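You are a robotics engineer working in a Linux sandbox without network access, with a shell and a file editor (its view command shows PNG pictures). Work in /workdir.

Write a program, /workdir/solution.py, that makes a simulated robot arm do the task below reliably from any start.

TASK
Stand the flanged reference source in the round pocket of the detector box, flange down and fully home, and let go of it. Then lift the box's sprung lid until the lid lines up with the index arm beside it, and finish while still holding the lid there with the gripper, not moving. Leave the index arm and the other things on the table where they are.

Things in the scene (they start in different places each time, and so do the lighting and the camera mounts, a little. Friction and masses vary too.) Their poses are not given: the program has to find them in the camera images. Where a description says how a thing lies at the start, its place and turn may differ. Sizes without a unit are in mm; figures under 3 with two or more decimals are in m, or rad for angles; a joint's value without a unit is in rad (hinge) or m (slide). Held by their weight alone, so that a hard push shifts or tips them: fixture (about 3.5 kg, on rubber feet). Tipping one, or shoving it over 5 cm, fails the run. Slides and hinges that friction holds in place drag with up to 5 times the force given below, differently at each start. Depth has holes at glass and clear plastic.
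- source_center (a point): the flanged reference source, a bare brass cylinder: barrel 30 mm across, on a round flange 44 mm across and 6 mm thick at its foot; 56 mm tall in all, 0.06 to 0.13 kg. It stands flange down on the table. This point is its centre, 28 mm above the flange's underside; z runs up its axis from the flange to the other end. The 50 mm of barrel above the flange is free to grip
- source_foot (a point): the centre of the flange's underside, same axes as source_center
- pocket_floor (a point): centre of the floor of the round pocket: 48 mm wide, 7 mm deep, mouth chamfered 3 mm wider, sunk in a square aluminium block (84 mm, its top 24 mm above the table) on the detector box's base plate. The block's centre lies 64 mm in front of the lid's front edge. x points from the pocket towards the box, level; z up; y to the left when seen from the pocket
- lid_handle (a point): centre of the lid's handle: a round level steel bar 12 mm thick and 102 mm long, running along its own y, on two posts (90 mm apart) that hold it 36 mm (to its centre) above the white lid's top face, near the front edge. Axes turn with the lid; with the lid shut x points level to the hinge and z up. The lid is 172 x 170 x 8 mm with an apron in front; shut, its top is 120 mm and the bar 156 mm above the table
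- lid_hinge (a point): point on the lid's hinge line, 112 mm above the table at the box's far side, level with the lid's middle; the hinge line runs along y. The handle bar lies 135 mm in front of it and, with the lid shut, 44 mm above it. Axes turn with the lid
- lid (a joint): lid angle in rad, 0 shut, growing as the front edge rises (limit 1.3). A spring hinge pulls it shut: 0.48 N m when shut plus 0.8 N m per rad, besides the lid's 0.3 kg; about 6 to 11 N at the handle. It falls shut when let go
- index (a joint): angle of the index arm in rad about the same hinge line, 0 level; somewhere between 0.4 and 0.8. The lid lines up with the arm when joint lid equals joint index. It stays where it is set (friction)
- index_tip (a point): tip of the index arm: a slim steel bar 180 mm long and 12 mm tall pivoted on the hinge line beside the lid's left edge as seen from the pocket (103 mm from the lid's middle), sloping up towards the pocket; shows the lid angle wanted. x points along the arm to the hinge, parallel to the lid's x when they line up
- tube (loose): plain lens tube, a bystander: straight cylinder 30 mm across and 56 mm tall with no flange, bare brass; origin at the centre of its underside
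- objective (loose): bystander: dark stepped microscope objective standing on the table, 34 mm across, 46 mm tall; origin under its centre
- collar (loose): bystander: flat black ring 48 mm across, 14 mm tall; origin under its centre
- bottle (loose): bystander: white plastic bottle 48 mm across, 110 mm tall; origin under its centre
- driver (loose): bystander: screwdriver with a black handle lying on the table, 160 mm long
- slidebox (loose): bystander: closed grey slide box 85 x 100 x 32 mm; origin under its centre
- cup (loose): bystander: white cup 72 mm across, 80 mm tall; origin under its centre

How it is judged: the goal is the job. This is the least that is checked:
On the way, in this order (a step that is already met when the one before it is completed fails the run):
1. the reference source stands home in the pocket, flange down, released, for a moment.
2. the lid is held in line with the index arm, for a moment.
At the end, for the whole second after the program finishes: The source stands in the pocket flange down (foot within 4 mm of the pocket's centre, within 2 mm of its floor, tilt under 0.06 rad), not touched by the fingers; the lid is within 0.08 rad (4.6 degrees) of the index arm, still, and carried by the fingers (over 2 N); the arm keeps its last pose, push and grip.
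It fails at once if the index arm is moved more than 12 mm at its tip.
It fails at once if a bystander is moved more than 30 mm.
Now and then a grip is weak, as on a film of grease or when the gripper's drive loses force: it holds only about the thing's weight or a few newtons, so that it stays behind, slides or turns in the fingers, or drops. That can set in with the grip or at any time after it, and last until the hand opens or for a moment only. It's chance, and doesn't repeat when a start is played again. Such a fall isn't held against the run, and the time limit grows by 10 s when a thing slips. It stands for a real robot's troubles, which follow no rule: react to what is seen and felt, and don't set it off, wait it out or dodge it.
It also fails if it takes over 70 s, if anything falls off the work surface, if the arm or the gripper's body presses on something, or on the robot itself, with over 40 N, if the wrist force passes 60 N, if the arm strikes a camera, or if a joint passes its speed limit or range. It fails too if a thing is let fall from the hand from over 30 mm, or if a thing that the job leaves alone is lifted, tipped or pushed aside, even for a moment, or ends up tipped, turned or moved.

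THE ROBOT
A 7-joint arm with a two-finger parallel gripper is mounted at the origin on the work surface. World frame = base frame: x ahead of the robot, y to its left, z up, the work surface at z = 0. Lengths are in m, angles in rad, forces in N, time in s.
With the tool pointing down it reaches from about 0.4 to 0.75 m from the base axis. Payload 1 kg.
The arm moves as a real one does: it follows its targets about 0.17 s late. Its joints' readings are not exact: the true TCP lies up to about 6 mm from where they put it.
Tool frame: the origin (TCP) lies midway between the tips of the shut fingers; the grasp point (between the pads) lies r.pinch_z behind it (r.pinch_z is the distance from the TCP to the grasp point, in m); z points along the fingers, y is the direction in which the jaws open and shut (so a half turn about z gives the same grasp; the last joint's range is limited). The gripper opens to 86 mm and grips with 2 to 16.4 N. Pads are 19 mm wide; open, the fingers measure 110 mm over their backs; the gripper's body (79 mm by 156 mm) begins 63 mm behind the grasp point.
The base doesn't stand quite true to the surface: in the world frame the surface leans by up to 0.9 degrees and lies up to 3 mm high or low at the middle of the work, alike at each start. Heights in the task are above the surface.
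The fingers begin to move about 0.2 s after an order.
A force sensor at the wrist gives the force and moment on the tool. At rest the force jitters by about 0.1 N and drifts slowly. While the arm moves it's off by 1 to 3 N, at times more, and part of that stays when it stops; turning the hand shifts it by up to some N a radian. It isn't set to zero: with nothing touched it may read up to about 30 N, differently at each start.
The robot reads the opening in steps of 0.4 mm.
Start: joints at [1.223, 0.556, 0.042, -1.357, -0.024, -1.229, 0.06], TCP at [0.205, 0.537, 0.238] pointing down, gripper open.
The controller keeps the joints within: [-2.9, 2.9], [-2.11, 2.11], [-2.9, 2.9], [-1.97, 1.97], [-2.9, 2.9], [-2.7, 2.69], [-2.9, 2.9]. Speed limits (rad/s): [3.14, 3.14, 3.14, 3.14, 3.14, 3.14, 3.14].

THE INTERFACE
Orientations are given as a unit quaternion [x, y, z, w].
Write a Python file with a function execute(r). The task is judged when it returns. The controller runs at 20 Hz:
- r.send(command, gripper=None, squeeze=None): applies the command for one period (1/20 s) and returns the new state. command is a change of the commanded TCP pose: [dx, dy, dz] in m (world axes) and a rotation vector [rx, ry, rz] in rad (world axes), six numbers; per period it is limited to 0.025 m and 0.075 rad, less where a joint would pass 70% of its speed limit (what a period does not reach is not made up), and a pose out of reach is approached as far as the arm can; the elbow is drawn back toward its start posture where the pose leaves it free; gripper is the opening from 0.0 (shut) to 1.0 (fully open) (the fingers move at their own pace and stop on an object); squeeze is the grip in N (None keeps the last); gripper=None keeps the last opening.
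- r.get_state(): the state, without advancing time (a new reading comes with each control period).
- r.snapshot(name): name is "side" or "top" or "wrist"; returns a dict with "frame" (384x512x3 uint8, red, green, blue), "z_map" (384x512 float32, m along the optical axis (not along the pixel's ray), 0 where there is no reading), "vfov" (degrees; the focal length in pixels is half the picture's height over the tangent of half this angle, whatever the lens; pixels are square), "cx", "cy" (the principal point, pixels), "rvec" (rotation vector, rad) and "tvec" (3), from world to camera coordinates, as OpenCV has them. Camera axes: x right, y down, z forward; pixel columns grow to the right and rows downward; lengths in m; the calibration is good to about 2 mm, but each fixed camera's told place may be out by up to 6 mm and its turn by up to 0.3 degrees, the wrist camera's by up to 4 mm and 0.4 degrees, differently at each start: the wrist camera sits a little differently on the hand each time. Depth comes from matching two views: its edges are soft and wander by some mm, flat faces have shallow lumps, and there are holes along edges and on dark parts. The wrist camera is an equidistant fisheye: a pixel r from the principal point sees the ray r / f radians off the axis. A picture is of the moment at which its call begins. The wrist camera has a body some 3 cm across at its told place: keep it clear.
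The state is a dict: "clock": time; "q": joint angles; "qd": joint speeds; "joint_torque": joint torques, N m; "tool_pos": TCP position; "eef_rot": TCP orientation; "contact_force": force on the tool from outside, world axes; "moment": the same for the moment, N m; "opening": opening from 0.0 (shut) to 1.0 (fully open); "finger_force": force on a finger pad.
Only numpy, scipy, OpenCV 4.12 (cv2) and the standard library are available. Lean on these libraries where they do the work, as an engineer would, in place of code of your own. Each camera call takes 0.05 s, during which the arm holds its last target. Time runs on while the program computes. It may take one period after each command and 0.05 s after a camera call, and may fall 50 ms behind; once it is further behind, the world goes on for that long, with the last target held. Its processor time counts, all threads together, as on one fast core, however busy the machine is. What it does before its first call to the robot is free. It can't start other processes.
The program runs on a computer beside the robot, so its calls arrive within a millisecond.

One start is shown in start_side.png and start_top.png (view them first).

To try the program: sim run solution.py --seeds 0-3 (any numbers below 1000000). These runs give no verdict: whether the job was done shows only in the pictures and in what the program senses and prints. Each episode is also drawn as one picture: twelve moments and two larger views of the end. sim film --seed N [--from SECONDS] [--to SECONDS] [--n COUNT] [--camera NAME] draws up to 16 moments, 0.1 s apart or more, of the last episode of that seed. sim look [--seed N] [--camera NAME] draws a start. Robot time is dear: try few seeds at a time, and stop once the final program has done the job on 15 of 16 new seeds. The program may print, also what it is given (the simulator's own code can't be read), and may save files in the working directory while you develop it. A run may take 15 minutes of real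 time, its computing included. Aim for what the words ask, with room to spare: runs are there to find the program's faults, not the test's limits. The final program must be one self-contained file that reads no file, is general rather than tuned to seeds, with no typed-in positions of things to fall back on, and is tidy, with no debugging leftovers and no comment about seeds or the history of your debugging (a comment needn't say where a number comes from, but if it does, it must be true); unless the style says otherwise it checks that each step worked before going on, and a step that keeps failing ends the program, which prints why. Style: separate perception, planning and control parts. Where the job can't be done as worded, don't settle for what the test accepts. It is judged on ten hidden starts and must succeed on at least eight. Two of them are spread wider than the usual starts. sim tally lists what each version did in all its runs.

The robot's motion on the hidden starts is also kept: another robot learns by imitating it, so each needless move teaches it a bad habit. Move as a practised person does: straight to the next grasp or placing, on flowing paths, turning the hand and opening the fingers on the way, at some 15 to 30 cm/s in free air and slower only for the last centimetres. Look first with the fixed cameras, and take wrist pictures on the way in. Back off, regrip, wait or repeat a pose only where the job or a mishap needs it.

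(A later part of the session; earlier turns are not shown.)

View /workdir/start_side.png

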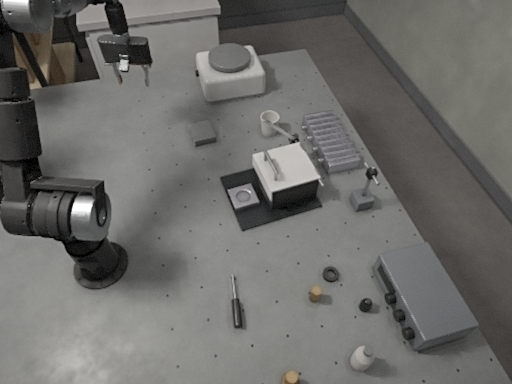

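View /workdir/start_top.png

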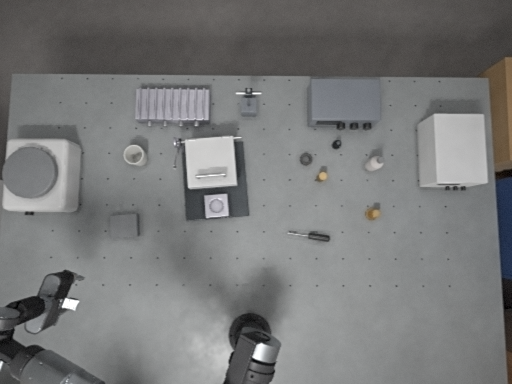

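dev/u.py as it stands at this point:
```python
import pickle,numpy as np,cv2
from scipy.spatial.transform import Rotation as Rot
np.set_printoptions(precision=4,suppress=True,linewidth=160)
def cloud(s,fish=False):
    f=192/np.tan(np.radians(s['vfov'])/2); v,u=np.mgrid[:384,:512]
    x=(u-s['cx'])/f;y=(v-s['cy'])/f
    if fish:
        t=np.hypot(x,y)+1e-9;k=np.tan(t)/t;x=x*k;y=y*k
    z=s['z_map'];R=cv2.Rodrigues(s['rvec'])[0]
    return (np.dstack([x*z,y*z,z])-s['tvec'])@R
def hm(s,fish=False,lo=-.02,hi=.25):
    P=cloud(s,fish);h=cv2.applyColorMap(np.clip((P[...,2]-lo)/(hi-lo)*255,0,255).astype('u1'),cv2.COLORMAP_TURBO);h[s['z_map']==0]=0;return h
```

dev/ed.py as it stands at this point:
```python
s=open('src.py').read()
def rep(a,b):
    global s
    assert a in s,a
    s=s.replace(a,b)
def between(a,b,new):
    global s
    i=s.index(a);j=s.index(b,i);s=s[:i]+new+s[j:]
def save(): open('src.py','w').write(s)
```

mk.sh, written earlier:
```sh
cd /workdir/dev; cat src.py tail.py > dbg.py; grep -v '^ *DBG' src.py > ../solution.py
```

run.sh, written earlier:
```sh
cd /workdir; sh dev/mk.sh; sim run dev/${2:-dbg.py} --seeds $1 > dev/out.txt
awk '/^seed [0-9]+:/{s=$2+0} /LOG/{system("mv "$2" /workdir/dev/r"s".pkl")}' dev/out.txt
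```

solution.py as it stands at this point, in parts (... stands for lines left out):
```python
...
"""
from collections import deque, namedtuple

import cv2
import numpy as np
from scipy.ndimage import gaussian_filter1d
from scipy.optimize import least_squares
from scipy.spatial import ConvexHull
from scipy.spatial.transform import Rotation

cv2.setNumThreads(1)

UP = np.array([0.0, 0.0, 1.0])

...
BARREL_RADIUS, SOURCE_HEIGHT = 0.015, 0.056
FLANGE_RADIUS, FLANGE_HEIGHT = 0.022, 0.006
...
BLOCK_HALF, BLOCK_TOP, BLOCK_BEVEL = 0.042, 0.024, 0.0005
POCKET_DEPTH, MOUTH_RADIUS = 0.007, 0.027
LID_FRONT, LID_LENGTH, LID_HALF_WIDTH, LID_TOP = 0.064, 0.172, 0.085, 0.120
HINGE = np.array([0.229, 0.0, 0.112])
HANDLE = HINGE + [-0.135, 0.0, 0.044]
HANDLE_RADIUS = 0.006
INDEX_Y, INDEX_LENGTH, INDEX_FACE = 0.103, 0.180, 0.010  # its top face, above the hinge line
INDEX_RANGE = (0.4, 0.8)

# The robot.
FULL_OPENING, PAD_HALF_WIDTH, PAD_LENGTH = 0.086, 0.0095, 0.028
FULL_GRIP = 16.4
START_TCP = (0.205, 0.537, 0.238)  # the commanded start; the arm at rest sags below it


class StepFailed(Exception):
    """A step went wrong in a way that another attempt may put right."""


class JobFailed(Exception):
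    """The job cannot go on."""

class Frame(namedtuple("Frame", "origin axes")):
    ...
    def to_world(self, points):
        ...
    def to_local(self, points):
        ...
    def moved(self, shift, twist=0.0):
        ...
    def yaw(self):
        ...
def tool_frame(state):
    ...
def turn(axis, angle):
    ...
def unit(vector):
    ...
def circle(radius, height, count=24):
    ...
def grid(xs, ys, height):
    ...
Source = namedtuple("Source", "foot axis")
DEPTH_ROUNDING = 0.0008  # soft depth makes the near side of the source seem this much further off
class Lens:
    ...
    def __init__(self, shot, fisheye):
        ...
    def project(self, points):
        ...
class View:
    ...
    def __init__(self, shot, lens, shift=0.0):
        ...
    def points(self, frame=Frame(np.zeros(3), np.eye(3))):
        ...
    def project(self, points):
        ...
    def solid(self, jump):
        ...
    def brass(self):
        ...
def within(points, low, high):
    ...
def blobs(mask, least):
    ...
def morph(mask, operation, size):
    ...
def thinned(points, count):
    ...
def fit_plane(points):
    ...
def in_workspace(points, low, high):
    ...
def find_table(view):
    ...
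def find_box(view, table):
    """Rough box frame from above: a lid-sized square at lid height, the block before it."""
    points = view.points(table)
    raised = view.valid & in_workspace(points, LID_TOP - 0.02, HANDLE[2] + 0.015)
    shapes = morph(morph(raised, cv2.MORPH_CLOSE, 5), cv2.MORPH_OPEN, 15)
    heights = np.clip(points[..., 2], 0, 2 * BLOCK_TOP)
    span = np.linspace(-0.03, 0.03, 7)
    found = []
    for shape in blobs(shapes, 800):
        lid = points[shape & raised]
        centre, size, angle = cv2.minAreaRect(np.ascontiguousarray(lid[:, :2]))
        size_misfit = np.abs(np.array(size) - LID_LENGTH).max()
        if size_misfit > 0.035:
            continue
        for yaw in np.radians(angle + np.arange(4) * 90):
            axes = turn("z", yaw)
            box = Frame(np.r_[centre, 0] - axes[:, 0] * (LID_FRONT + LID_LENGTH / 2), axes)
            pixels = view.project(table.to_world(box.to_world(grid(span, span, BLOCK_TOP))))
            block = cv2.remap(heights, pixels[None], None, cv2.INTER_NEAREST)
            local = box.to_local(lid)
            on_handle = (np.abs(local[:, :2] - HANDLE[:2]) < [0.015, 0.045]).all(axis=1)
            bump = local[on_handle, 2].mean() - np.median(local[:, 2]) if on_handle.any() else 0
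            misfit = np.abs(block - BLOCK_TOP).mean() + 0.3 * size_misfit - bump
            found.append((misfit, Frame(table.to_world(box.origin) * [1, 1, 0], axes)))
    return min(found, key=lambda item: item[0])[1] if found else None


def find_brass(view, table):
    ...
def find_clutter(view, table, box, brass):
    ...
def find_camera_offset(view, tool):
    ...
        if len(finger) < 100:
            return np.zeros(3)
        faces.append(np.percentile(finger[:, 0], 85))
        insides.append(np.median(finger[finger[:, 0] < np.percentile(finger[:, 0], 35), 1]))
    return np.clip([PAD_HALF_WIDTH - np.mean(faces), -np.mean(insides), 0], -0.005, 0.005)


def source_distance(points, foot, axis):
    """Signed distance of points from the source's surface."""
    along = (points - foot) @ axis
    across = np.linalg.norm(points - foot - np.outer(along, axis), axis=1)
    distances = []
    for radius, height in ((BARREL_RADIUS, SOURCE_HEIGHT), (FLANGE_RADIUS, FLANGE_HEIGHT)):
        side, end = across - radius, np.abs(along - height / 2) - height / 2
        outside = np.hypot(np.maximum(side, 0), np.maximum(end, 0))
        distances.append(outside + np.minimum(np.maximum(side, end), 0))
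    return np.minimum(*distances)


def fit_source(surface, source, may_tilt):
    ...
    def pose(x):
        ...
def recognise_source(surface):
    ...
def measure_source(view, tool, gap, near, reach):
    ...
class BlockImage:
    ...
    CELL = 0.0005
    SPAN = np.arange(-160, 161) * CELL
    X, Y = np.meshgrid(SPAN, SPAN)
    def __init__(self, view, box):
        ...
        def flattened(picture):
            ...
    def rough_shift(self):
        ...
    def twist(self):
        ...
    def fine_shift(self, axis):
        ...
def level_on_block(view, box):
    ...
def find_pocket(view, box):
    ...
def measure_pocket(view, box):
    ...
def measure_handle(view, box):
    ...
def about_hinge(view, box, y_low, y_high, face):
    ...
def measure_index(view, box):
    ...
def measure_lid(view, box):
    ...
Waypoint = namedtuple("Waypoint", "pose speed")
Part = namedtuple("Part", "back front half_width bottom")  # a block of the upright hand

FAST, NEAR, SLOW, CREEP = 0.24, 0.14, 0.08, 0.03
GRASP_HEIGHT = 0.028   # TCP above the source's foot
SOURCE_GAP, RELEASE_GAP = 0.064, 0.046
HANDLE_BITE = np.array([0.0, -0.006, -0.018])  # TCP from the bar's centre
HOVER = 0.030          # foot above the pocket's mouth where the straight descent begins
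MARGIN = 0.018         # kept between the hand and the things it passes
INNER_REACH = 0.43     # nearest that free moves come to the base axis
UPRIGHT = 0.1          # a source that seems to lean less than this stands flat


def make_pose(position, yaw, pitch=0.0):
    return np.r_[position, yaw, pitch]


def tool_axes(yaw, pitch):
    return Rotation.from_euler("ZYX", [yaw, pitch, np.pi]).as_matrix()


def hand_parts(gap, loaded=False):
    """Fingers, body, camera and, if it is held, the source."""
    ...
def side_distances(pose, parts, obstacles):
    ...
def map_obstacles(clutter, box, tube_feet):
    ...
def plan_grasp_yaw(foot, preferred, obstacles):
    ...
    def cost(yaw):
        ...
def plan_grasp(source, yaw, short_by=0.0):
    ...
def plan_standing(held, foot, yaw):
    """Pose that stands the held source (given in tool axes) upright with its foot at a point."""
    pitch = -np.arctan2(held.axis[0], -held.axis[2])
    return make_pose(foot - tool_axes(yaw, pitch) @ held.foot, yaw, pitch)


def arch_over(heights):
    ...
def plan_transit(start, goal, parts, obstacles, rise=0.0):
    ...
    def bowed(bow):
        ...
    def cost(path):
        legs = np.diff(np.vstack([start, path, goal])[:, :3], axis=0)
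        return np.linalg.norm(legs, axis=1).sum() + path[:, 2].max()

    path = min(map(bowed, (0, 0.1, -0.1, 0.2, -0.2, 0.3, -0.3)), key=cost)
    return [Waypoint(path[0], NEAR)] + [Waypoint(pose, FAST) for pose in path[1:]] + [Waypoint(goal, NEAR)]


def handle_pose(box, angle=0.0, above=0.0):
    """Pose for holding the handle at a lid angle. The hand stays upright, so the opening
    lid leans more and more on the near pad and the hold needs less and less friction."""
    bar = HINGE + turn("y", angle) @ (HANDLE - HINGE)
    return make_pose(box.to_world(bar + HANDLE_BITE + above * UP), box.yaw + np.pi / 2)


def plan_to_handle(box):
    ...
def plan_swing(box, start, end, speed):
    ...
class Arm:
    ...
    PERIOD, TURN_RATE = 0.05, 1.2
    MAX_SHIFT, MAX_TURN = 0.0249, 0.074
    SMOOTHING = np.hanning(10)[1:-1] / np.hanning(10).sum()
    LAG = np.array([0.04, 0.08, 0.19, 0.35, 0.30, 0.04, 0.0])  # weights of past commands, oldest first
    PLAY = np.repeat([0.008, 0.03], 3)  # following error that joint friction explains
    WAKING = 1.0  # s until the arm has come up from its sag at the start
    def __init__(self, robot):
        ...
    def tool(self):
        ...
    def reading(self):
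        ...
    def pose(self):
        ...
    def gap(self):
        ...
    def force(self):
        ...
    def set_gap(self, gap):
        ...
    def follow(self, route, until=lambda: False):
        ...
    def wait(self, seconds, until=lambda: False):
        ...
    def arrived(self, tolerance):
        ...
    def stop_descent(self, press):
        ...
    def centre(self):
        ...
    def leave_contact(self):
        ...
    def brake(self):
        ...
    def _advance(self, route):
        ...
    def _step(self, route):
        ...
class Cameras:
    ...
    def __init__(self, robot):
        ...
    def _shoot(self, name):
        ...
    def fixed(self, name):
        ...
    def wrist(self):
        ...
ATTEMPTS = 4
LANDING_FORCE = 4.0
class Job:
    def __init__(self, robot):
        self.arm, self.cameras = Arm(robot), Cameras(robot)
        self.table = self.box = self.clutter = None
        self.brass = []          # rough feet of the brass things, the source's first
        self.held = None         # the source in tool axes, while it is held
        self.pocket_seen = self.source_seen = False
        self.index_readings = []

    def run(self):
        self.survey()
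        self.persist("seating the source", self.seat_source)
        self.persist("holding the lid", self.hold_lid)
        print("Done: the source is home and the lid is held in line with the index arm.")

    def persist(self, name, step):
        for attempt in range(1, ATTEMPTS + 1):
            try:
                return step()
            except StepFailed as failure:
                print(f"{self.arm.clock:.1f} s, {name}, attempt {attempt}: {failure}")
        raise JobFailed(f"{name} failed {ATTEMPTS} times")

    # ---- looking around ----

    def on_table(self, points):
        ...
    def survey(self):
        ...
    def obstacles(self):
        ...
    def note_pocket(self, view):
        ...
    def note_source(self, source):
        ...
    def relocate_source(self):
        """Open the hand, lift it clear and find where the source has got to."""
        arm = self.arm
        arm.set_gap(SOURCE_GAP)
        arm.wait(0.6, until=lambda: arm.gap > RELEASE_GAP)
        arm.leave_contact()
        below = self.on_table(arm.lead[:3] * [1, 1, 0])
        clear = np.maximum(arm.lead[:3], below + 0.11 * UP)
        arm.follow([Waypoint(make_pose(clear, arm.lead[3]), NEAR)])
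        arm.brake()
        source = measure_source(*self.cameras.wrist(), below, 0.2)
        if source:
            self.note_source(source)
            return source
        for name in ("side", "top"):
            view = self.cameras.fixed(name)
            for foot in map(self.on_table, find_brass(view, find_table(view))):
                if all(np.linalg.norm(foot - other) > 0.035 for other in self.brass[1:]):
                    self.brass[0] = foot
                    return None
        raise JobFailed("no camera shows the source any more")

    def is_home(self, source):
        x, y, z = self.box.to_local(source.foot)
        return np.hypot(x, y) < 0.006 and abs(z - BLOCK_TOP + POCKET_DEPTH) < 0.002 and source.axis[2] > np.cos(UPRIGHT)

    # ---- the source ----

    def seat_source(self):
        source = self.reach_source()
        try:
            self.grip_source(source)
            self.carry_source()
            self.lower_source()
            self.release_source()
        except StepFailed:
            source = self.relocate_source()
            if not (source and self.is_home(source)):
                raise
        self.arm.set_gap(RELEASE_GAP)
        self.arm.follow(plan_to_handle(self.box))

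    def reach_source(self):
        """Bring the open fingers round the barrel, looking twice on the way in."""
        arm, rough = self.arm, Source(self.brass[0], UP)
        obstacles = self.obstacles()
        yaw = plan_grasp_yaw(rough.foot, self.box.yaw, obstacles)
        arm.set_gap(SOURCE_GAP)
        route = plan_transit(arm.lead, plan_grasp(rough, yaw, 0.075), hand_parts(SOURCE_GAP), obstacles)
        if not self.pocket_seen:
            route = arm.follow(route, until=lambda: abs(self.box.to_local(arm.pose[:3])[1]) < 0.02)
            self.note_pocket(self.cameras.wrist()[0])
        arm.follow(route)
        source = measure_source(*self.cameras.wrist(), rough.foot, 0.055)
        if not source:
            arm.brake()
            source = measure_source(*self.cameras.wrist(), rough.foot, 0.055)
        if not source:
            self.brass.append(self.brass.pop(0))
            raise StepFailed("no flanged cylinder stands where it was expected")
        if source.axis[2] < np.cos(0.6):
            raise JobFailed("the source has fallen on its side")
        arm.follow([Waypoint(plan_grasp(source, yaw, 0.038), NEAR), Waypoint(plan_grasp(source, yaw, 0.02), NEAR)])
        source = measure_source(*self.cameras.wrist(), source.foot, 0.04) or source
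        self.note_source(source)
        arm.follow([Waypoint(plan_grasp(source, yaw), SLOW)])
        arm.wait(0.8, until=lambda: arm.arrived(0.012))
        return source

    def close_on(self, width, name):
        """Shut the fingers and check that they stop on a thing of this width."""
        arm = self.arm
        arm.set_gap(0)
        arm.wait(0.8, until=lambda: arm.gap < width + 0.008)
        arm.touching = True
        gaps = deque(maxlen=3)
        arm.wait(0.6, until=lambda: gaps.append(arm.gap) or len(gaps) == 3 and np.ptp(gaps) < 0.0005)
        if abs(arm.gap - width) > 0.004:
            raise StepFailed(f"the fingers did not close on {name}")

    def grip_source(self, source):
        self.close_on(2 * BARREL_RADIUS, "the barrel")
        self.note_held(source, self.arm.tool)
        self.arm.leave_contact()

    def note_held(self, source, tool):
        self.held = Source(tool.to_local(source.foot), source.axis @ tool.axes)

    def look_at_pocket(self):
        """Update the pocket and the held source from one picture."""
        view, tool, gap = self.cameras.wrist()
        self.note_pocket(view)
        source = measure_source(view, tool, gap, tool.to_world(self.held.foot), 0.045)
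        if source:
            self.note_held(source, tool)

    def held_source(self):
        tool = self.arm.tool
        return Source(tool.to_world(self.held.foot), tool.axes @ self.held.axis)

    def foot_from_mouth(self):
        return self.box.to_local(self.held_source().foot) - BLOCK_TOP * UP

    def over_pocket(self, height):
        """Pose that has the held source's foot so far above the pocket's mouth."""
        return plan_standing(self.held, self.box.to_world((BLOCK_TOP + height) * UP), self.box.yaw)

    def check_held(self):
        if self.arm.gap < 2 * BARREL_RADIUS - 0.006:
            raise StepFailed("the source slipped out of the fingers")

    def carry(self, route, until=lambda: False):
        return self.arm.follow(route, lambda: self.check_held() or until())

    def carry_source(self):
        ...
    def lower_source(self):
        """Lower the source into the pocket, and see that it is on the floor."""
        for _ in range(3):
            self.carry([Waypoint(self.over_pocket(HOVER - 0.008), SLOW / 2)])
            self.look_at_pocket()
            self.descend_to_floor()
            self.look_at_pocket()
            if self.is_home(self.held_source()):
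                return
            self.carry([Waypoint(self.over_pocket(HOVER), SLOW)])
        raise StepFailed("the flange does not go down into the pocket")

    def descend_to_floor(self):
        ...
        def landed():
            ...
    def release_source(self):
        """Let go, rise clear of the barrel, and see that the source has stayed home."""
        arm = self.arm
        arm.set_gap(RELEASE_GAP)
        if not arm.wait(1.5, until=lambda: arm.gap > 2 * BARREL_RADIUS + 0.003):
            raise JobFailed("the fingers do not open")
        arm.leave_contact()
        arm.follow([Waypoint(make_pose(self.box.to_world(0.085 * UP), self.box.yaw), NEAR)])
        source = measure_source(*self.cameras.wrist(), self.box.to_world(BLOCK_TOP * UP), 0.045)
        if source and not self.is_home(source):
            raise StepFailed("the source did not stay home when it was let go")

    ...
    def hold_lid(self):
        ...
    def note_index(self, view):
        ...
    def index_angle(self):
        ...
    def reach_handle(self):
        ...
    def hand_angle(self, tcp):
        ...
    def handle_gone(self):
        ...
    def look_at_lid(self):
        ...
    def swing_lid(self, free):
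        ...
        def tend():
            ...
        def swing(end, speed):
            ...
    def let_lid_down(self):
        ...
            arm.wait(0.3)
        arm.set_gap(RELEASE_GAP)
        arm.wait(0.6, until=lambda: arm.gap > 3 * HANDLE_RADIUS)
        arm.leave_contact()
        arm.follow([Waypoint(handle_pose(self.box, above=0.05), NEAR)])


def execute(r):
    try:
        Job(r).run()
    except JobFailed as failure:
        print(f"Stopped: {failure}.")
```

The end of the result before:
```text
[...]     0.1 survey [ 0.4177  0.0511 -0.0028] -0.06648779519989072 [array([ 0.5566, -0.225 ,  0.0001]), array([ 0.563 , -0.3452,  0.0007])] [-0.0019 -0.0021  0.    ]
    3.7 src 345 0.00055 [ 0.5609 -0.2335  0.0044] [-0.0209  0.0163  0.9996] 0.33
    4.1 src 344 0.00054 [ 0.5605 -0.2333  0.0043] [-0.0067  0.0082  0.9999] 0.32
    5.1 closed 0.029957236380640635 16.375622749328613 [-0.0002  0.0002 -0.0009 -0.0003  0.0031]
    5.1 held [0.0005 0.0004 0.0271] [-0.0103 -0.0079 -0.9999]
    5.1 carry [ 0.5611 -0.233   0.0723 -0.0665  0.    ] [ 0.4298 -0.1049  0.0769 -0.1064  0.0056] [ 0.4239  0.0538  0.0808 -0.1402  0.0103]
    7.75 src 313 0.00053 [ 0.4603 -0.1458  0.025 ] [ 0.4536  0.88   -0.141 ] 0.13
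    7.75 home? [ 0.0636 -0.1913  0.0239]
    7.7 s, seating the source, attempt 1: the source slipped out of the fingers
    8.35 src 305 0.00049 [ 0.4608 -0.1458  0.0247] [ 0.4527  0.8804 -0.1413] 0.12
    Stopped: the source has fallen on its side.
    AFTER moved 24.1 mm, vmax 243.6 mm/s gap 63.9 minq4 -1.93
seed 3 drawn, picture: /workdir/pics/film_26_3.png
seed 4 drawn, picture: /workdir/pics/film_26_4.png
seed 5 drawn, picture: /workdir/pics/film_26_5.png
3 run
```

```bash
cd /workdir/dev; python3 - <<'E'
from u import *
for n,a in((6,13.7),(9,13.4),(8,14.1)):
  L=pickle.load(open(f'r{n}.pkl','rb'))['log'];T=np.round([l[0]['clock']*20 for l in L]).astype(int);C=np.array([l[2] for l in L]);ix=np.maximum(np.searchsorted(T,np.arange(T[-1]+1),'right')-1,0);w=np.array([0,.04,.3,.35,.19,.08,.04])
  for i,(l,t) in enumerate(zip(L,T)):
    if a<t/20<a+1.05: print(n,t/20,((C[i]-C[i-1])[:3]*1e3).round(1),((l[4]-w@C[ix[t-np.arange(7)]])*1e3).round(1),l[0]['qd'].round(2))
E
python3 - <<'E'
from ed import *
rep("import ConvexHull","import ConvexHull, KDTree")
rep("    pitch = -np.arctan2(held.axis[0], -held.axis[2])\n","    pitch = np.clip(-np.arctan2(held.axis[0], -held.axis[2]), -POCKET_PITCH, POCKET_PITCH)\n")
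rep("UPRIGHT = 0.1 ","POCKET_PITCH = 0.05    # more would bring the camera too near the handle\nUPRIGHT = 0.1 ")
rep("# the commanded start; the arm at rest sags below it\n","# the commanded start; the arm at rest sags below it\nSHOULDER, WRIST_TO_TCP = np.array([0.0, 0.0, 0.282]), 0.309\nWRIST_REACH = (0.45, 0.77)         # from the shoulder\n")
rep("def handle_pose",'''class Room:
    """Tells whether the hand, leaning or not, is within reach and clear of everything."""

    def __init__(self, obstacles):
        self.tops, self.tree = np.r_[obstacles[:, 2], -1], KDTree(obstacles[:, :2])
        parts = hand_parts(SOURCE_GAP) + [Part(-0.057, 0.024, 0.078, bottom) for bottom in (0.11, 0.15)]
        parts += [Part(-0.045, 0.045, 0.045, bottom) for bottom in (0.2, 0.25, 0.3)]
        self.hand = np.vstack([grid(np.linspace(part.back, part.front, 4),
                                    np.linspace(-1, 1, 7) * part.half_width, -part.bottom) for part in parts])

    def around(self, point):
        return self.tree.query(point[:2])[0]

    def allows(self, pose):
        tool = Frame(pose[:3], tool_axes(*pose[3:]))
        stretch = np.linalg.norm(tool.to_world(-WRIST_TO_TCP * UP) - SHOULDER)
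        if not WRIST_REACH[0] < stretch < WRIST_REACH[1] or abs(pose[3] - np.arctan2(pose[1], pose[0])) > 2.0:
            return False
        hand = tool.to_world(self.hand)
        _, beneath = self.tree.query(hand[:, :2], k=4, distance_upper_bound=0.016)
        return bool(np.all(hand[:, 2] > self.tops[beneath].max(axis=1) + 0.005))


def lying_grasp(source, lean):
    """Pose across a lying source's barrel, the hand leaning so far towards its top end."""
    grip = source.foot + SIDE_GRIP * source.axis
    facing = np.copysign(1, source.axis[:2] @ grip[:2])
    return side_pose(grip, np.arctan2(facing * source.axis[1], facing * source.axis[0]), facing * lean)


def side_pose(grip, yaw, pitch):
    return make_pose(grip + SIDE_BITE * tool_axes(yaw, pitch)[:, 2], yaw, pitch)


def plan_righting(source, spots, room):
    """How far to lean when picking up a lying source, and the route to where it is put down.

    The hand leans one way to pick it up and the other way to stand it. Where there is no
    room for that, the upright hand first lays it where there is. None if neither can be done.
    """
    facing = np.sign(lying_grasp(source, SIDE_LEAN)[4])
    standing_pitch = facing * (SIDE_LEAN - np.arccos(source.axis[2]))
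    choices = [(spot, twist) for spot in spots if room.around(spot) > 0.06 for twist in np.arange(-6, 7) * 0.45]
    choices.sort(key=lambda choice: np.linalg.norm(choice[0] - source.foot) + 0.08 * abs(choice[1]))
    for lean in (SIDE_LEAN, 0.0):
        pick = lying_grasp(source, lean)
        if not room.allows(pick):
            continue
        for spot, twist in choices:
            yaw = pick[3] + twist
            if lean:
                put = side_pose(spot + SIDE_GRIP * UP, yaw, standing_pitch)
                needed = [put]
            else:
                grip = spot + (BARREL_RADIUS + FLANGE_RADIUS) / 2 * UP
                put = side_pose(grip, yaw, 0.0)
                needed = [put] + [side_pose(grip, yaw + roll, facing * SIDE_LEAN) for roll in (-0.25, 0.25)]
            if not all(map(room.allows, needed)):
                continue
            for height in (0.08, 0.18):
                over = [np.r_[pose[:2], spot[2] + height, pose[3:]] for pose in (pick, put)]
                if all(room.allows(pose - [0, 0, 0.04, 0, 0]) for pose in np.linspace(*over, 8)):
                    return lean, [Waypoint(over[0], NEAR), Waypoint(over[1], NEAR),
                                  Waypoint(raised(put, 0.015), NEAR), Waypoint(raised(put, -0.008), CREEP)]
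    return None


def handle_pose''')
rep("pose - [0, 0, 0.04, 0, 0]","raised(pose, -0.04)")
rep("def tool_axes",'''def raised(pose, height):
    return pose + [0, 0, height, 0, 0]


def tool_axes''')
rep("    raised = view.valid & in_w","    lid_high = view.valid & in_w");rep("morph(raised,","morph(lid_high,");rep("shape & raised","shape & lid_high")
rep("HOVER = 0.030","SIDE_GRIP, SIDE_BITE, SIDE_LEAN = 0.036, 0.007, 0.8  # on a lying source: from its foot, past its axis, lean\nHOVER = 0.030")
between("    def seat_source","    def close_on",'''    def seat_source(self):
        source, yaw = self.approach_source()
        try:
            for _ in range(3):
                if not is_lying(source):
                    break
                self.right_source(source)
                self.relocate_source()
                source, yaw = self.approach_source()
            self.grip_source(source, yaw)
            self.carry_source()
            self.lower_source()
            self.release_source()
        except StepFailed:
            source = self.relocate_source()
            if not (source and self.is_home(source)):
                raise
        self.arm.set_gap(RELEASE_GAP)
        self.arm.follow(plan_to_handle(self.box))

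    def look_at_source(self, near, reach=0.055):
        return measure_source(*self.cameras.wrist(), near, reach)

    def approach_source(self):
        """Head for a place above the source, with a look at the pocket in passing.
        Returns the source as the wrist camera sees it, and the yaw to grasp it with."""
        arm, rough, obstacles = self.arm, Source(self.brass[0], UP), self.obstacles()
        yaw = plan_grasp_yaw(rough.foot, self.box.yaw, obstacles)
        arm.set_gap(SOURCE_GAP)
        route = plan_transit(arm.lead, plan_grasp(rough, yaw, 0.075), hand_parts(SOURCE_GAP), obstacles)
        if not self.pocket_seen:
            route = arm.follow(route, until=lambda: abs(self.box.to_local(arm.pose[:3])[1]) < 0.02)
            self.note_pocket(self.cameras.wrist()[0])
        arm.follow(route)
        source = self.look_at_source(rough.foot)
        if not source:
            arm.brake()
            source = self.look_at_source(rough.foot, 0.2)
            if source and self.source_seen:
                self.note_source(source)
                raise StepFailed("the source has moved")
            source = self.look_at_source(rough.foot)
        if not source:
            self.brass.append(self.brass.pop(0))
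            raise StepFailed("no flanged cylinder stands where it was expected")
        return source, yaw

    def right_source(self, source):
        """Stand a fallen source up again, or else lay it where that can be done."""
        arm = self.arm
        for _ in range(12):
            arm.wait(0.25)
            before, source = source, self.look_at_source(source.foot, 0.12) or source
            if np.linalg.norm(source.foot - before.foot) < 0.002:
                break
        shifts = np.arange(-4, 5) * 0.04
        spots = self.on_table(source.foot * [1, 1, 0] + grid(shifts, shifts, 0))
        plan = plan_righting(source, spots, Room(self.obstacles()))
        if not plan:
            raise JobFailed("the source has fallen over where the hand cannot get at it")
        lean, route = plan
        DBG('righting',lean,lying_grasp(source, lean),route[1].pose)
        pick = lying_grasp(source, lean)
        arm.follow([Waypoint(raised(pick, max(arm.lead[2] - pick[2], 0.08)), NEAR), Waypoint(raised(pick, 0.035), NEAR)])
        source = self.look_at_source(source.foot, 0.09) or source
        arm.follow([Waypoint(side_pose(source.foot + SIDE_GRIP * source.axis, *pick[3:]), SLOW)])
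        arm.brake()
        self.close_on(2 * BARREL_RADIUS, "the fallen source")
        arm.leave_contact()
        self.carry(route[:-1])
        arm.brake()
        free = arm.force[2]

        def landed():
            return arm.force[2] - free > LANDING_FORCE

        arm.touching = True
        if not self.carry(route[-1:], landed):
            arm.wait(0.5, landed)
        arm.stop_descent(press=0.0)

''')
rep('''            source = self.look_at_source(rough.foot, 0.2)
            if source and self.source_seen:
                self.note_source(source)
                raise StepFailed("the source has moved")
            source = self.look_at_source(rough.foot)
''','''            source = self.look_at_source(rough.foot, reach)
''')
rep("        source = self.look_at_source(rough.foot)\n","        reach = 0.15 if self.source_seen else 0.055\n        source = self.look_at_source(rough.foot, reach)\n")
between("    def grip_source","        self.close_on(2 * BARREL_RADIUS, \"the barrel",'''    def grip_source(self, source, yaw):
        """Come down round the barrel, with one more look on the way, and grip it."""
        arm = self.arm
        if is_lying(source):
            raise StepFailed("the source is still lying on its side")
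        arm.follow([Waypoint(plan_grasp(source, yaw, short_by), NEAR) for short_by in (0.038, 0.02)])
        source = self.look_at_source(source.foot) or source
        self.note_source(source)
        arm.follow([Waypoint(plan_grasp(source, yaw), SLOW)])
        arm.wait(0.8, until=lambda: arm.arrived(0.012))
''')
rep("        self.note_held(source, self.arm.tool)\n        self.arm.leave_contact()","        self.note_held(source, arm.tool)\n        arm.leave_contact()")
rep("measure_source(*self.cameras.wrist(), below, 0.2)","self.look_at_source(below, 0.2)")
rep("measure_source(*self.cameras.wrist(), self.box.to_world(BLOCK_TOP * UP), 0.045)","self.look_at_source(self.box.to_world(BLOCK_TOP * UP))")
rep("def source_distance",'''def is_lying(source):
    return source.axis[2] < np.cos(0.7)


def source_distance''')
rep('''        arm.follow([Waypoint(make_pose(clear, arm.lead[3]), NEAR)])
''','''        arm.follow([Waypoint(make_pose(clear, arm.lead[3], pitch), NEAR) for pitch in (arm.lead[4] / 2, 0.0)])
''')
rep('''source.axis @ tool.axes)

''','''source.axis @ tool.axes)
        if self.held.foot[2] > SOURCE_HEIGHT or abs(self.held.axis[1]) > 0.7:
            raise StepFailed("the source has dropped from the fingers")

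''')
rep('''            self.carry([Waypoint(self.over_pocket(HOVER), SLOW)])
''','''            if -self.held.axis[2] < np.cos(UPRIGHT) or self.held.foot[2] < GRASP_HEIGHT - 0.006:
                raise StepFailed("the source has shifted in the fingers")
            self.carry([Waypoint(self.over_pocket(HOVER), SLOW)])
''')
between("    def run(self)","    def persist",'''    def run(self):
        try:
            self.survey()
            self.persist("seating the source", self.seat_source)
            self.persist("holding the lid", self.hold_lid)
        except JobFailed as failure:
            self.arm.brake()
            print(f"Stopped: {failure}.")
        else:
            print("Done: the source is home and the lid is held in line with the index arm.")

''')
import ed
ed.s=ed.s[:ed.s.index("def execute")]+"def execute(r):\n    Job(r).run()\n"
save()
E
sh mk.sh; cat dbg.py inj.py > fault.py; sh run.sh 4-5 fault.py; grep -v ' index \[\|LOG\| edge\|printed\| handle \[\|pocket \[' out.txt | cut -c1-190
```

```text
6 13.75 [ 3.3 -0.2  4.4] [-4.1  0.3 -4.2 -1.6  3.1 14.3] [-0.03 -0.03  0.01  0.32  0.01 -0.31 -0.01]
6 13.8 [ 3.5 -0.2  4.2] [-4.2  0.3 -3.6 -2.   2.8 13.6] [-0.04  0.01  0.03  0.32 -0.   -0.32 -0.01]
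6 13.85 [ 3.6 -0.2  4.1] [-4.6  0.3 -3.6 -2.6  2.2 14.4] [-0.05  0.02  0.04  0.31  0.   -0.31 -0.02]
6 13.9 [ 3.8 -0.3  3.9] [-4.9  0.3 -3.2 -3.2  1.4 13.8] [-0.05 -0.    0.04  0.34 -0.01 -0.29 -0.01]
6 13.95 [ 4.  -0.3  3.8] [-4.3  0.3 -1.9 -3.7  0.3 10.5] [-0.05 -0.    0.05  0.36 -0.02 -0.28 -0.01]
6 14.0 [ 4.1 -0.3  3.6] [-3.5  0.3 -0.4 -3.8 -0.3  6.4] [-0.05  0.03  0.05  0.39 -0.04 -0.3  -0.01]
6 14.05 [ 4.3 -0.3  3.5] [-3.4  0.3  0.3 -3.5 -0.3  5. ] [-0.05  0.07  0.06  0.38 -0.03 -0.33 -0.01]
6 14.1 [ 4.4 -0.3  3.2] [-4.1  0.3 -0.  -3.7 -0.4  7.1] [-0.05  0.09  0.06  0.37 -0.03 -0.34 -0.01]
6 14.2 [ 8.4 -0.6  5.7] [-6.2  0.5 -1.  -3.7 -0.2 11.4] [-0.04  0.08  0.05  0.3  -0.03 -0.24 -0.  ]
6 14.25 [ 3.8 -0.3  2.3] [-6.4  0.5 -0.7 -3.2  0.6 13.4] [-0.05  0.12  0.08  0.4  -0.05 -0.35 -0.01]
6 14.3 [ 3.3 -0.2  1.9] [-6.9  0.5 -0.6 -3.2  0.8 16.3] [-0.06  0.13  0.07  0.42 -0.03 -0.33 -0.  ]
6 14.35 [ 2.5 -0.2  1.4] [-7.9  0.6 -0.8 -3.3  0.8 17.7] [-0.05  0.12  0.07  0.4  -0.05 -0.3  -0.  ]
6 14.4 [ 1.7 -0.1  0.9] [-8.6  0.6 -0.8 -3.1  1.1 18.6] [-0.04  0.11  0.06  0.34 -0.04 -0.25 -0.  ]
6 14.45 [ 0.9 -0.1  0.5] [-9.1  0.7 -0.8 -3.1  1.1 19.4] [-0.03  0.09  0.05  0.28 -0.03 -0.2  -0.  ]
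6 14.5 [ 0.4 -0.   0.2] [-9.5  0.7 -0.8 -3.1  1.2 20.1] [-0.02  0.07  0.03  0.21 -0.03 -0.15 -0.  ]
6 14.55 [ 0.1 -0.   0. ] [-9.7  0.7 -0.7 -3.   1.3 20.5] [-0.01  0.05  0.02  0.15 -0.01 -0.11 -0.  ]
6 14.6 [0. 0. 0.] [-9.6  0.7 -0.6 -3.   1.3 20.7] [-0.01  0.03  0.01  0.09 -0.01 -0.06 -0.  ]
6 14.65 [0. 0. 0.] [-9.5  0.7 -0.5 -3.   1.4 20.9] [-0.    0.02  0.    0.06 -0.   -0.04 -0.  ]
6 14.7 [0. 0. 0.] [-9.4  0.7 -0.3 -2.9  1.4 21.3] [-0.    0.01 -0.    0.04 -0.   -0.03 -0.  ]
9 13.45 [2.8 0.5 4.7] [-3.3 -0.4 -5.1 -0.9 -0.2 15.1] [ 0.   -0.04 -0.    0.24  0.01 -0.3  -0.01]
9 13.5 [2.9 0.5 4.6] [-3.4 -0.4 -4.7 -1.  -0.  14.9] [ 0.01 -0.06 -0.    0.28  0.01 -0.32 -0.01]
9 13.55 [3.1 0.5 4.5] [-3.3 -0.4 -3.9 -1.1  0.2 13.6] [ 0.   -0.05  0.    0.29  0.01 -0.32 -0.01]
9 13.6 [3.3 0.6 4.4] [-3.3 -0.3 -3.2 -1.3  0.2 12.4] [-0.   -0.03 -0.    0.3   0.01 -0.31 -0.01]
9 13.65 [3.4 0.6 4.2] [-3.4 -0.3 -2.9 -1.4  0.4 12. ] [ 0.    0.    0.    0.31  0.   -0.32 -0.01]
9 13.7 [3.6 0.6 4.1] [-3.9 -0.3 -3.1 -1.8  0.4 12.6] [-0.    0.01  0.    0.31  0.01 -0.3  -0.  ]
9 13.75 [3.8 0.6 4. ] [-4.1 -0.4 -2.8 -2.4  0.4 11.9] [ 0.   -0.    0.    0.33  0.   -0.29 -0.  ]
9 13.8 [3.8 0.6 3.7] [-3.8 -0.3 -1.8 -2.7  0.6  9.1] [-0.   -0.    0.01  0.35 -0.01 -0.28  0.  ]
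9 13.9 [7.3 1.2 6.4] [-2.9 -0.   0.1 -2.7  0.3  1.3] [-0.02  0.02  0.03  0.28 -0.01 -0.22 -0.  ]
9 13.95 [3.3 0.5 2.5] [-2.7  0.1  0.5 -2.6 -0.2  2.1] [-0.04  0.08  0.05  0.34 -0.01 -0.31 -0.  ]
9 14.0 [2.8 0.5 2.1] [-3.4 -0.1  0.2 -2.8 -0.6  5.3] [-0.03  0.08  0.04  0.34 -0.02 -0.3   0.  ]
9 14.05 [2.3 0.4 1.5] [-4.4 -0.2 -0.4 -2.4 -0.5  7.1] [-0.02  0.08  0.04  0.32 -0.02 -0.27  0.  ]
9 14.1 [1.7 0.3 1. ] [-5.2 -0.3 -0.7 -2.1 -0.5  8.2] [-0.02  0.08  0.04  0.28 -0.02 -0.24  0.  ]
9 14.15 [1.1 0.2 0.6] [-5.6 -0.3 -0.7 -1.4 -0.2  9.5] [-0.02  0.07  0.04  0.25 -0.03 -0.21  0.  ]
9 14.2 [0.5 0.1 0.3] [-5.8 -0.4 -0.7 -0.7  0.1 10.5] [-0.02  0.06  0.03  0.21 -0.02 -0.16 -0.  ]
9 14.25 [0.1 0.  0.1] [-5.7 -0.3 -0.3 -0.4  0.1 10.7] [-0.01  0.04  0.02  0.16 -0.01 -0.11  0.  ]
9 14.3 [0. 0. 0.] [-5.4 -0.3  0.1 -0.3  0.1 10.4] [-0.    0.03  0.01  0.11 -0.01 -0.07  0.  ]
9 14.35 [0. 0. 0.] [-5.1 -0.2  0.4 -0.5 -0.  10.3] [-0.    0.02 -0.    0.07  0.   -0.05  0.  ]
9 14.4 [0. 0. 0.] [-5.  -0.2  0.5 -0.6 -0.  10.6] [ 0.    0.01  0.    0.04 -0.   -0.03 -0.  ]
9 14.45 [0. 0. 0.] [-5.  -0.2  0.5 -0.7 -0.1 11.2] [-0.    0.01  0.    0.02  0.   -0.02 -0.  ]
8 14.15 [3.3 0.6 4.4] [-3.6 -0.8 -3.1 -0.1  4.  12.4] [-0.03 -0.03  0.01  0.3   0.01 -0.3  -0.02]
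8 14.2 [3.4 0.6 4.2] [-3.6 -0.8 -2.5 -1.   3.4 11.6] [-0.03 -0.01  0.01  0.31  0.01 -0.3  -0.02]
8 14.25 [3.6 0.6 4.1] [-3.8 -0.8 -2.4 -2.   2.9 11.5] [-0.04  0.01  0.03  0.31 -0.   -0.31 -0.02]
8 14.3 [3.7 0.7 4. ] [-4.  -0.8 -2.2 -2.3  2.4 11.2] [-0.05  0.01  0.03  0.33 -0.01 -0.29 -0.02]
8 14.35 [3.9 0.7 3.8] [-3.7 -0.7 -1.3 -2.7  1.3  8.8] [-0.06 -0.    0.03  0.35 -0.01 -0.28 -0.02]
8 14.4 [4.  0.7 3.7] [-2.9 -0.5  0.  -3.4 -0.1  4.8] [-0.06  0.01  0.03  0.36 -0.01 -0.27 -0.02]
8 14.45 [4.1 0.7 3.4] [-2.2 -0.3  1.2 -4.1 -1.5  1.4] [-0.06  0.04  0.05  0.38 -0.02 -0.29 -0.02]
8 14.55 [7.8 1.3 5.9] [-3.2 -0.5  0.7 -4.3 -1.8  2.1] [-0.05  0.07  0.04  0.27 -0.02 -0.23 -0.01]
8 14.6 [3.4 0.6 2.3] [-3.6 -0.5  0.6 -3.8 -1.3  4.5] [-0.06  0.1   0.06  0.36 -0.04 -0.32 -0.02]
8 14.65 [2.9 0.5 1.9] [-4.  -0.5  0.6 -3.8 -1.1  6.8] [-0.07  0.1   0.06  0.37 -0.02 -0.3  -0.01]
8 14.7 [2.3 0.4 1.4] [-4.7 -0.6  0.3 -3.9 -1.2  7.6] [-0.05  0.1   0.05  0.35 -0.03 -0.27 -0.01]
8 14.75 [1.6 0.3 1. ] [-5.3 -0.7  0.2 -3.8 -1.1  8.3] [-0.04  0.09  0.04  0.3  -0.03 -0.23 -0.01]
8 14.8 [1.  0.2 0.5] [-5.7 -0.8  0.  -3.5 -0.7  9.2] [-0.04  0.08  0.05  0.25 -0.04 -0.2  -0.01]
8 14.85 [0.4 0.1 0.2] [-5.7 -0.8  0.1 -2.6  0.1  9.4] [-0.03  0.06  0.04  0.21 -0.04 -0.14 -0.01]
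8 14.9 [0.1 0.  0.1] [-5.5 -0.7  0.4 -2.5 -0.   9.1] [-0.02  0.05  0.02  0.14 -0.   -0.09 -0.01]
8 14.95 [0. 0. 0.] [-5.4 -0.7  0.5 -2.6 -0.3  9.4] [-0.01  0.03  0.    0.09 -0.   -0.06 -0.01]
8 15.0 [0. 0. 0.] [-5.4 -0.7  0.6 -2.6 -0.1 10. ] [-0.    0.02 -0.    0.05  0.   -0.04 -0.01]
8 15.05 [0. 0. 0.] [-5.3 -0.7  0.7 -2.4 -0.1 10.3] [-0.    0.01  0.    0.03  0.   -0.03 -0.01]
8 15.1 [0. 0. 0.] [-5.2 -0.6  0.7 -2.2 -0.  10.6] [ 0.    0.01 -0.    0.02 -0.   -0.01 -0.  ]
seed 4: ran (10.0 s)
  peaks (forces smoothed over 0.04 s; joint_speed as a share of its limit): {'wrist_N': 2.38, 'joint_speed': 0.18}
    0.1 survey [ 0.465   0.1915 -0.0016] -0.1911730973222631 [array([ 0.4158, -0.0962, -0.0002]), array([ 0.4793, -0.3797,  0.0021])] [-0.0006 -0.0011  0.    ]
    3.05 src 344 0.00049 [ 0.4223 -0.1025  0.002 ] [-0.0148  0.0149  0.9998] 0.29
    3.45 src 311 0.00048 [ 0.4216 -0.1027  0.0019] [-0.0122  0.0181  0.9998] 0.33
    4.45 closed 0.029957236380640635 16.375641524791718 [ 0.0003  0.0001  0.0008 -0.0004 -0.0006]
    4.45 held [0.0001 0.0006 0.0288] [-0.0149 -0.0154 -0.9998]
    4.45 carry [ 0.4221 -0.1022  0.0699 -0.1912  0.    ] [ 0.4479  0.0585  0.0767 -0.2265  0.0081] [ 0.4698  0.1945  0.0825 -0.2565  0.0149]
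    5.8 src 307 0.00051 [0.4478 0.0511 0.0261] [ 0.1185  0.9914 -0.0554] 0.14
    5.8 held [0.002  0.0086 0.0544] [-0.1034 -0.9929  0.0592]
    6.85 src 315 0.00049 [0.4406 0.0678 0.0227] [0.3876 0.9218 0.01  ] 0.12
    6.85 home? [ 0.0044 -0.1269  0.0227]
    6.8 s, seating the source, attempt 1: the source has dropped from the fingers
    7.2 src 315 0.00049 [0.4402 0.0685 0.023 ] [ 0.4057  0.914  -0.0035] 0.13
    7.5 src 327 0.00049 [0.4398 0.0669 0.0233] [ 0.3963  0.9181 -0.0043] 0.09
    Stopped: the source has fallen over where the hand cannot get at it.
    AFTER moved 3.8 mm, vmax 11.6 mm/s gap 63.9 minq4 -1.91
seed 5: ran (20.3 s)
  peaks (forces smoothed over 0.04 s; joint_speed as a share of its limit): {'wrist_N': 13.39, 'joint_speed': 0.37}
    0.1 survey [ 0.4177  0.0511 -0.0028] -0.06648779519989072 [array([ 0.5566, -0.225 ,  0.0001]), array([ 0.563 , -0.3452,  0.0007])] [-0.0019 -0.0021  0.    ]
    3.7 src 345 0.00055 [ 0.5609 -0.2335  0.0044] [-0.0209  0.0163  0.9996] 0.33
    4.1 src 344 0.00054 [ 0.5605 -0.2333  0.0043] [-0.0067  0.0082  0.9999] 0.32
    5.1 closed 0.029957236380640635 16.375622749328613 [-0.0002  0.0002 -0.0009 -0.0003  0.0031]
    5.1 held [0.0005 0.0004 0.0271] [-0.0103 -0.0079 -0.9999]
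    5.1 carry [ 0.5611 -0.233   0.0723 -0.0665  0.    ] [ 0.4298 -0.1049  0.0769 -0.1064  0.0056] [ 0.4239  0.0538  0.0808 -0.1402  0.0103]
    6.9 src 388 0.00054 [ 0.5597 -0.2259  0.0044] [-0.0173  0.0112  0.9998] 0.42
    6.9 home? [ 0.173  -0.2566  0.0019]
    6.8 s, seating the source, attempt 1: the source slipped out of the fingers
    7.2 src 337 0.00058 [ 0.5597 -0.2259  0.0042] [-0.024   0.0129  0.9996] 0.44
    7.6 src 314 0.00051 [ 0.5594 -0.2255  0.0039] [-0.0183  0.0073  0.9998] 0.36
    8.6 closed 0.029957236380640635 16.37166827917099 [ 0.0004  0.0001  0.0008 -0.0004 -0.0002]
    8.6 held [0.0002 0.0002 0.0287] [-0.019  -0.0044 -0.9998]
    8.6 carry [ 0.5597 -0.2253  0.0719 -0.1402  0.    ] [ 0.4311 -0.1011  0.0776 -0.1402  0.0103] [ 0.4244  0.0535  0.0825 -0.1402  0.019 ]
    10.1 src 331 0.00042 [ 0.4296 -0.0851  0.0522] [0.0106 0.0136 0.9999] 0.14
    10.1 held [-0.0004  0.0006  0.0281] [-0.0023 -0.0162 -0.9999]
    10.45 src 308 0.00041 [ 0.4284 -0.0078  0.0541] [-0.0043  0.0123  0.9999] 0.15
    10.45 held [-0.0002  0.0006  0.0282] [-0.0127 -0.0143 -0.9998]
    10.75 src 307 0.00042 [0.4263 0.0371 0.0547] [-0.0081  0.0191  0.9998] 0.14
    10.75 held [-0.0002  0.0005  0.0282] [-0.0124 -0.0211 -0.9997]
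    12.05 landed 7.5 [-0.0003  0.0002 -0.0065] [-0.0003 -0.0003  0.    ] [0. 0. 0. 0. 0. 0.]
    12.15 src 301 0.0005 [0.4245 0.0547 0.0177] [-0.0193  0.013   0.9997] 0.25
    12.15 held [0.0007 0.     0.0281] [-0.0336 -0.01   -0.9994]
    12.15 home? [0.0008 0.0018 0.0172]
    12.75 src 310 0.00056 [0.4248 0.0544 0.0176] [-0.0216  0.0121  0.9997] 0.28
    12.75 home? [0.0011 0.0016 0.0171]
    15.6 closed 0.011549777881692773 16.393505930900574 [-0.0004  0.0001  0.0001  0.0003  0.0005]
    16.2 lid 0.126 ahead 0.004 bar [ 0.006  -0.     -0.0171] idx [0.4343 0.4256 0.4262] [0. 0. 0.]
    17.0 lid 0.339 ahead 0.094 bar [ 0.0057 -0.0073 -0.0063] idx [0.4343 0.4256 0.4262 0.4242] [0. 0. 0.]
    17.9 lid 0.449 ahead 0.059 bar [ 0.0056 -0.0005 -0.0061] idx [0.4343 0.4256 0.4262 0.4242 0.4226] [-0.0008  0.0001  0.0008]
    17.95 final -0.02370728206506223 [-11.6488   0.0025  -0.3402] 0.011549777881692773
    Done: the source is home and the lid is held in line with the index arm.
    AFTER moved 0.1 mm, vmax 1.7 mm/s gap 11.5 minq4 -1.95
seed 4 drawn, picture: /workdir/pics/film_28_4.png
seed 5 drawn, picture: /workdir/pics/film_28_5.png
2 run
```

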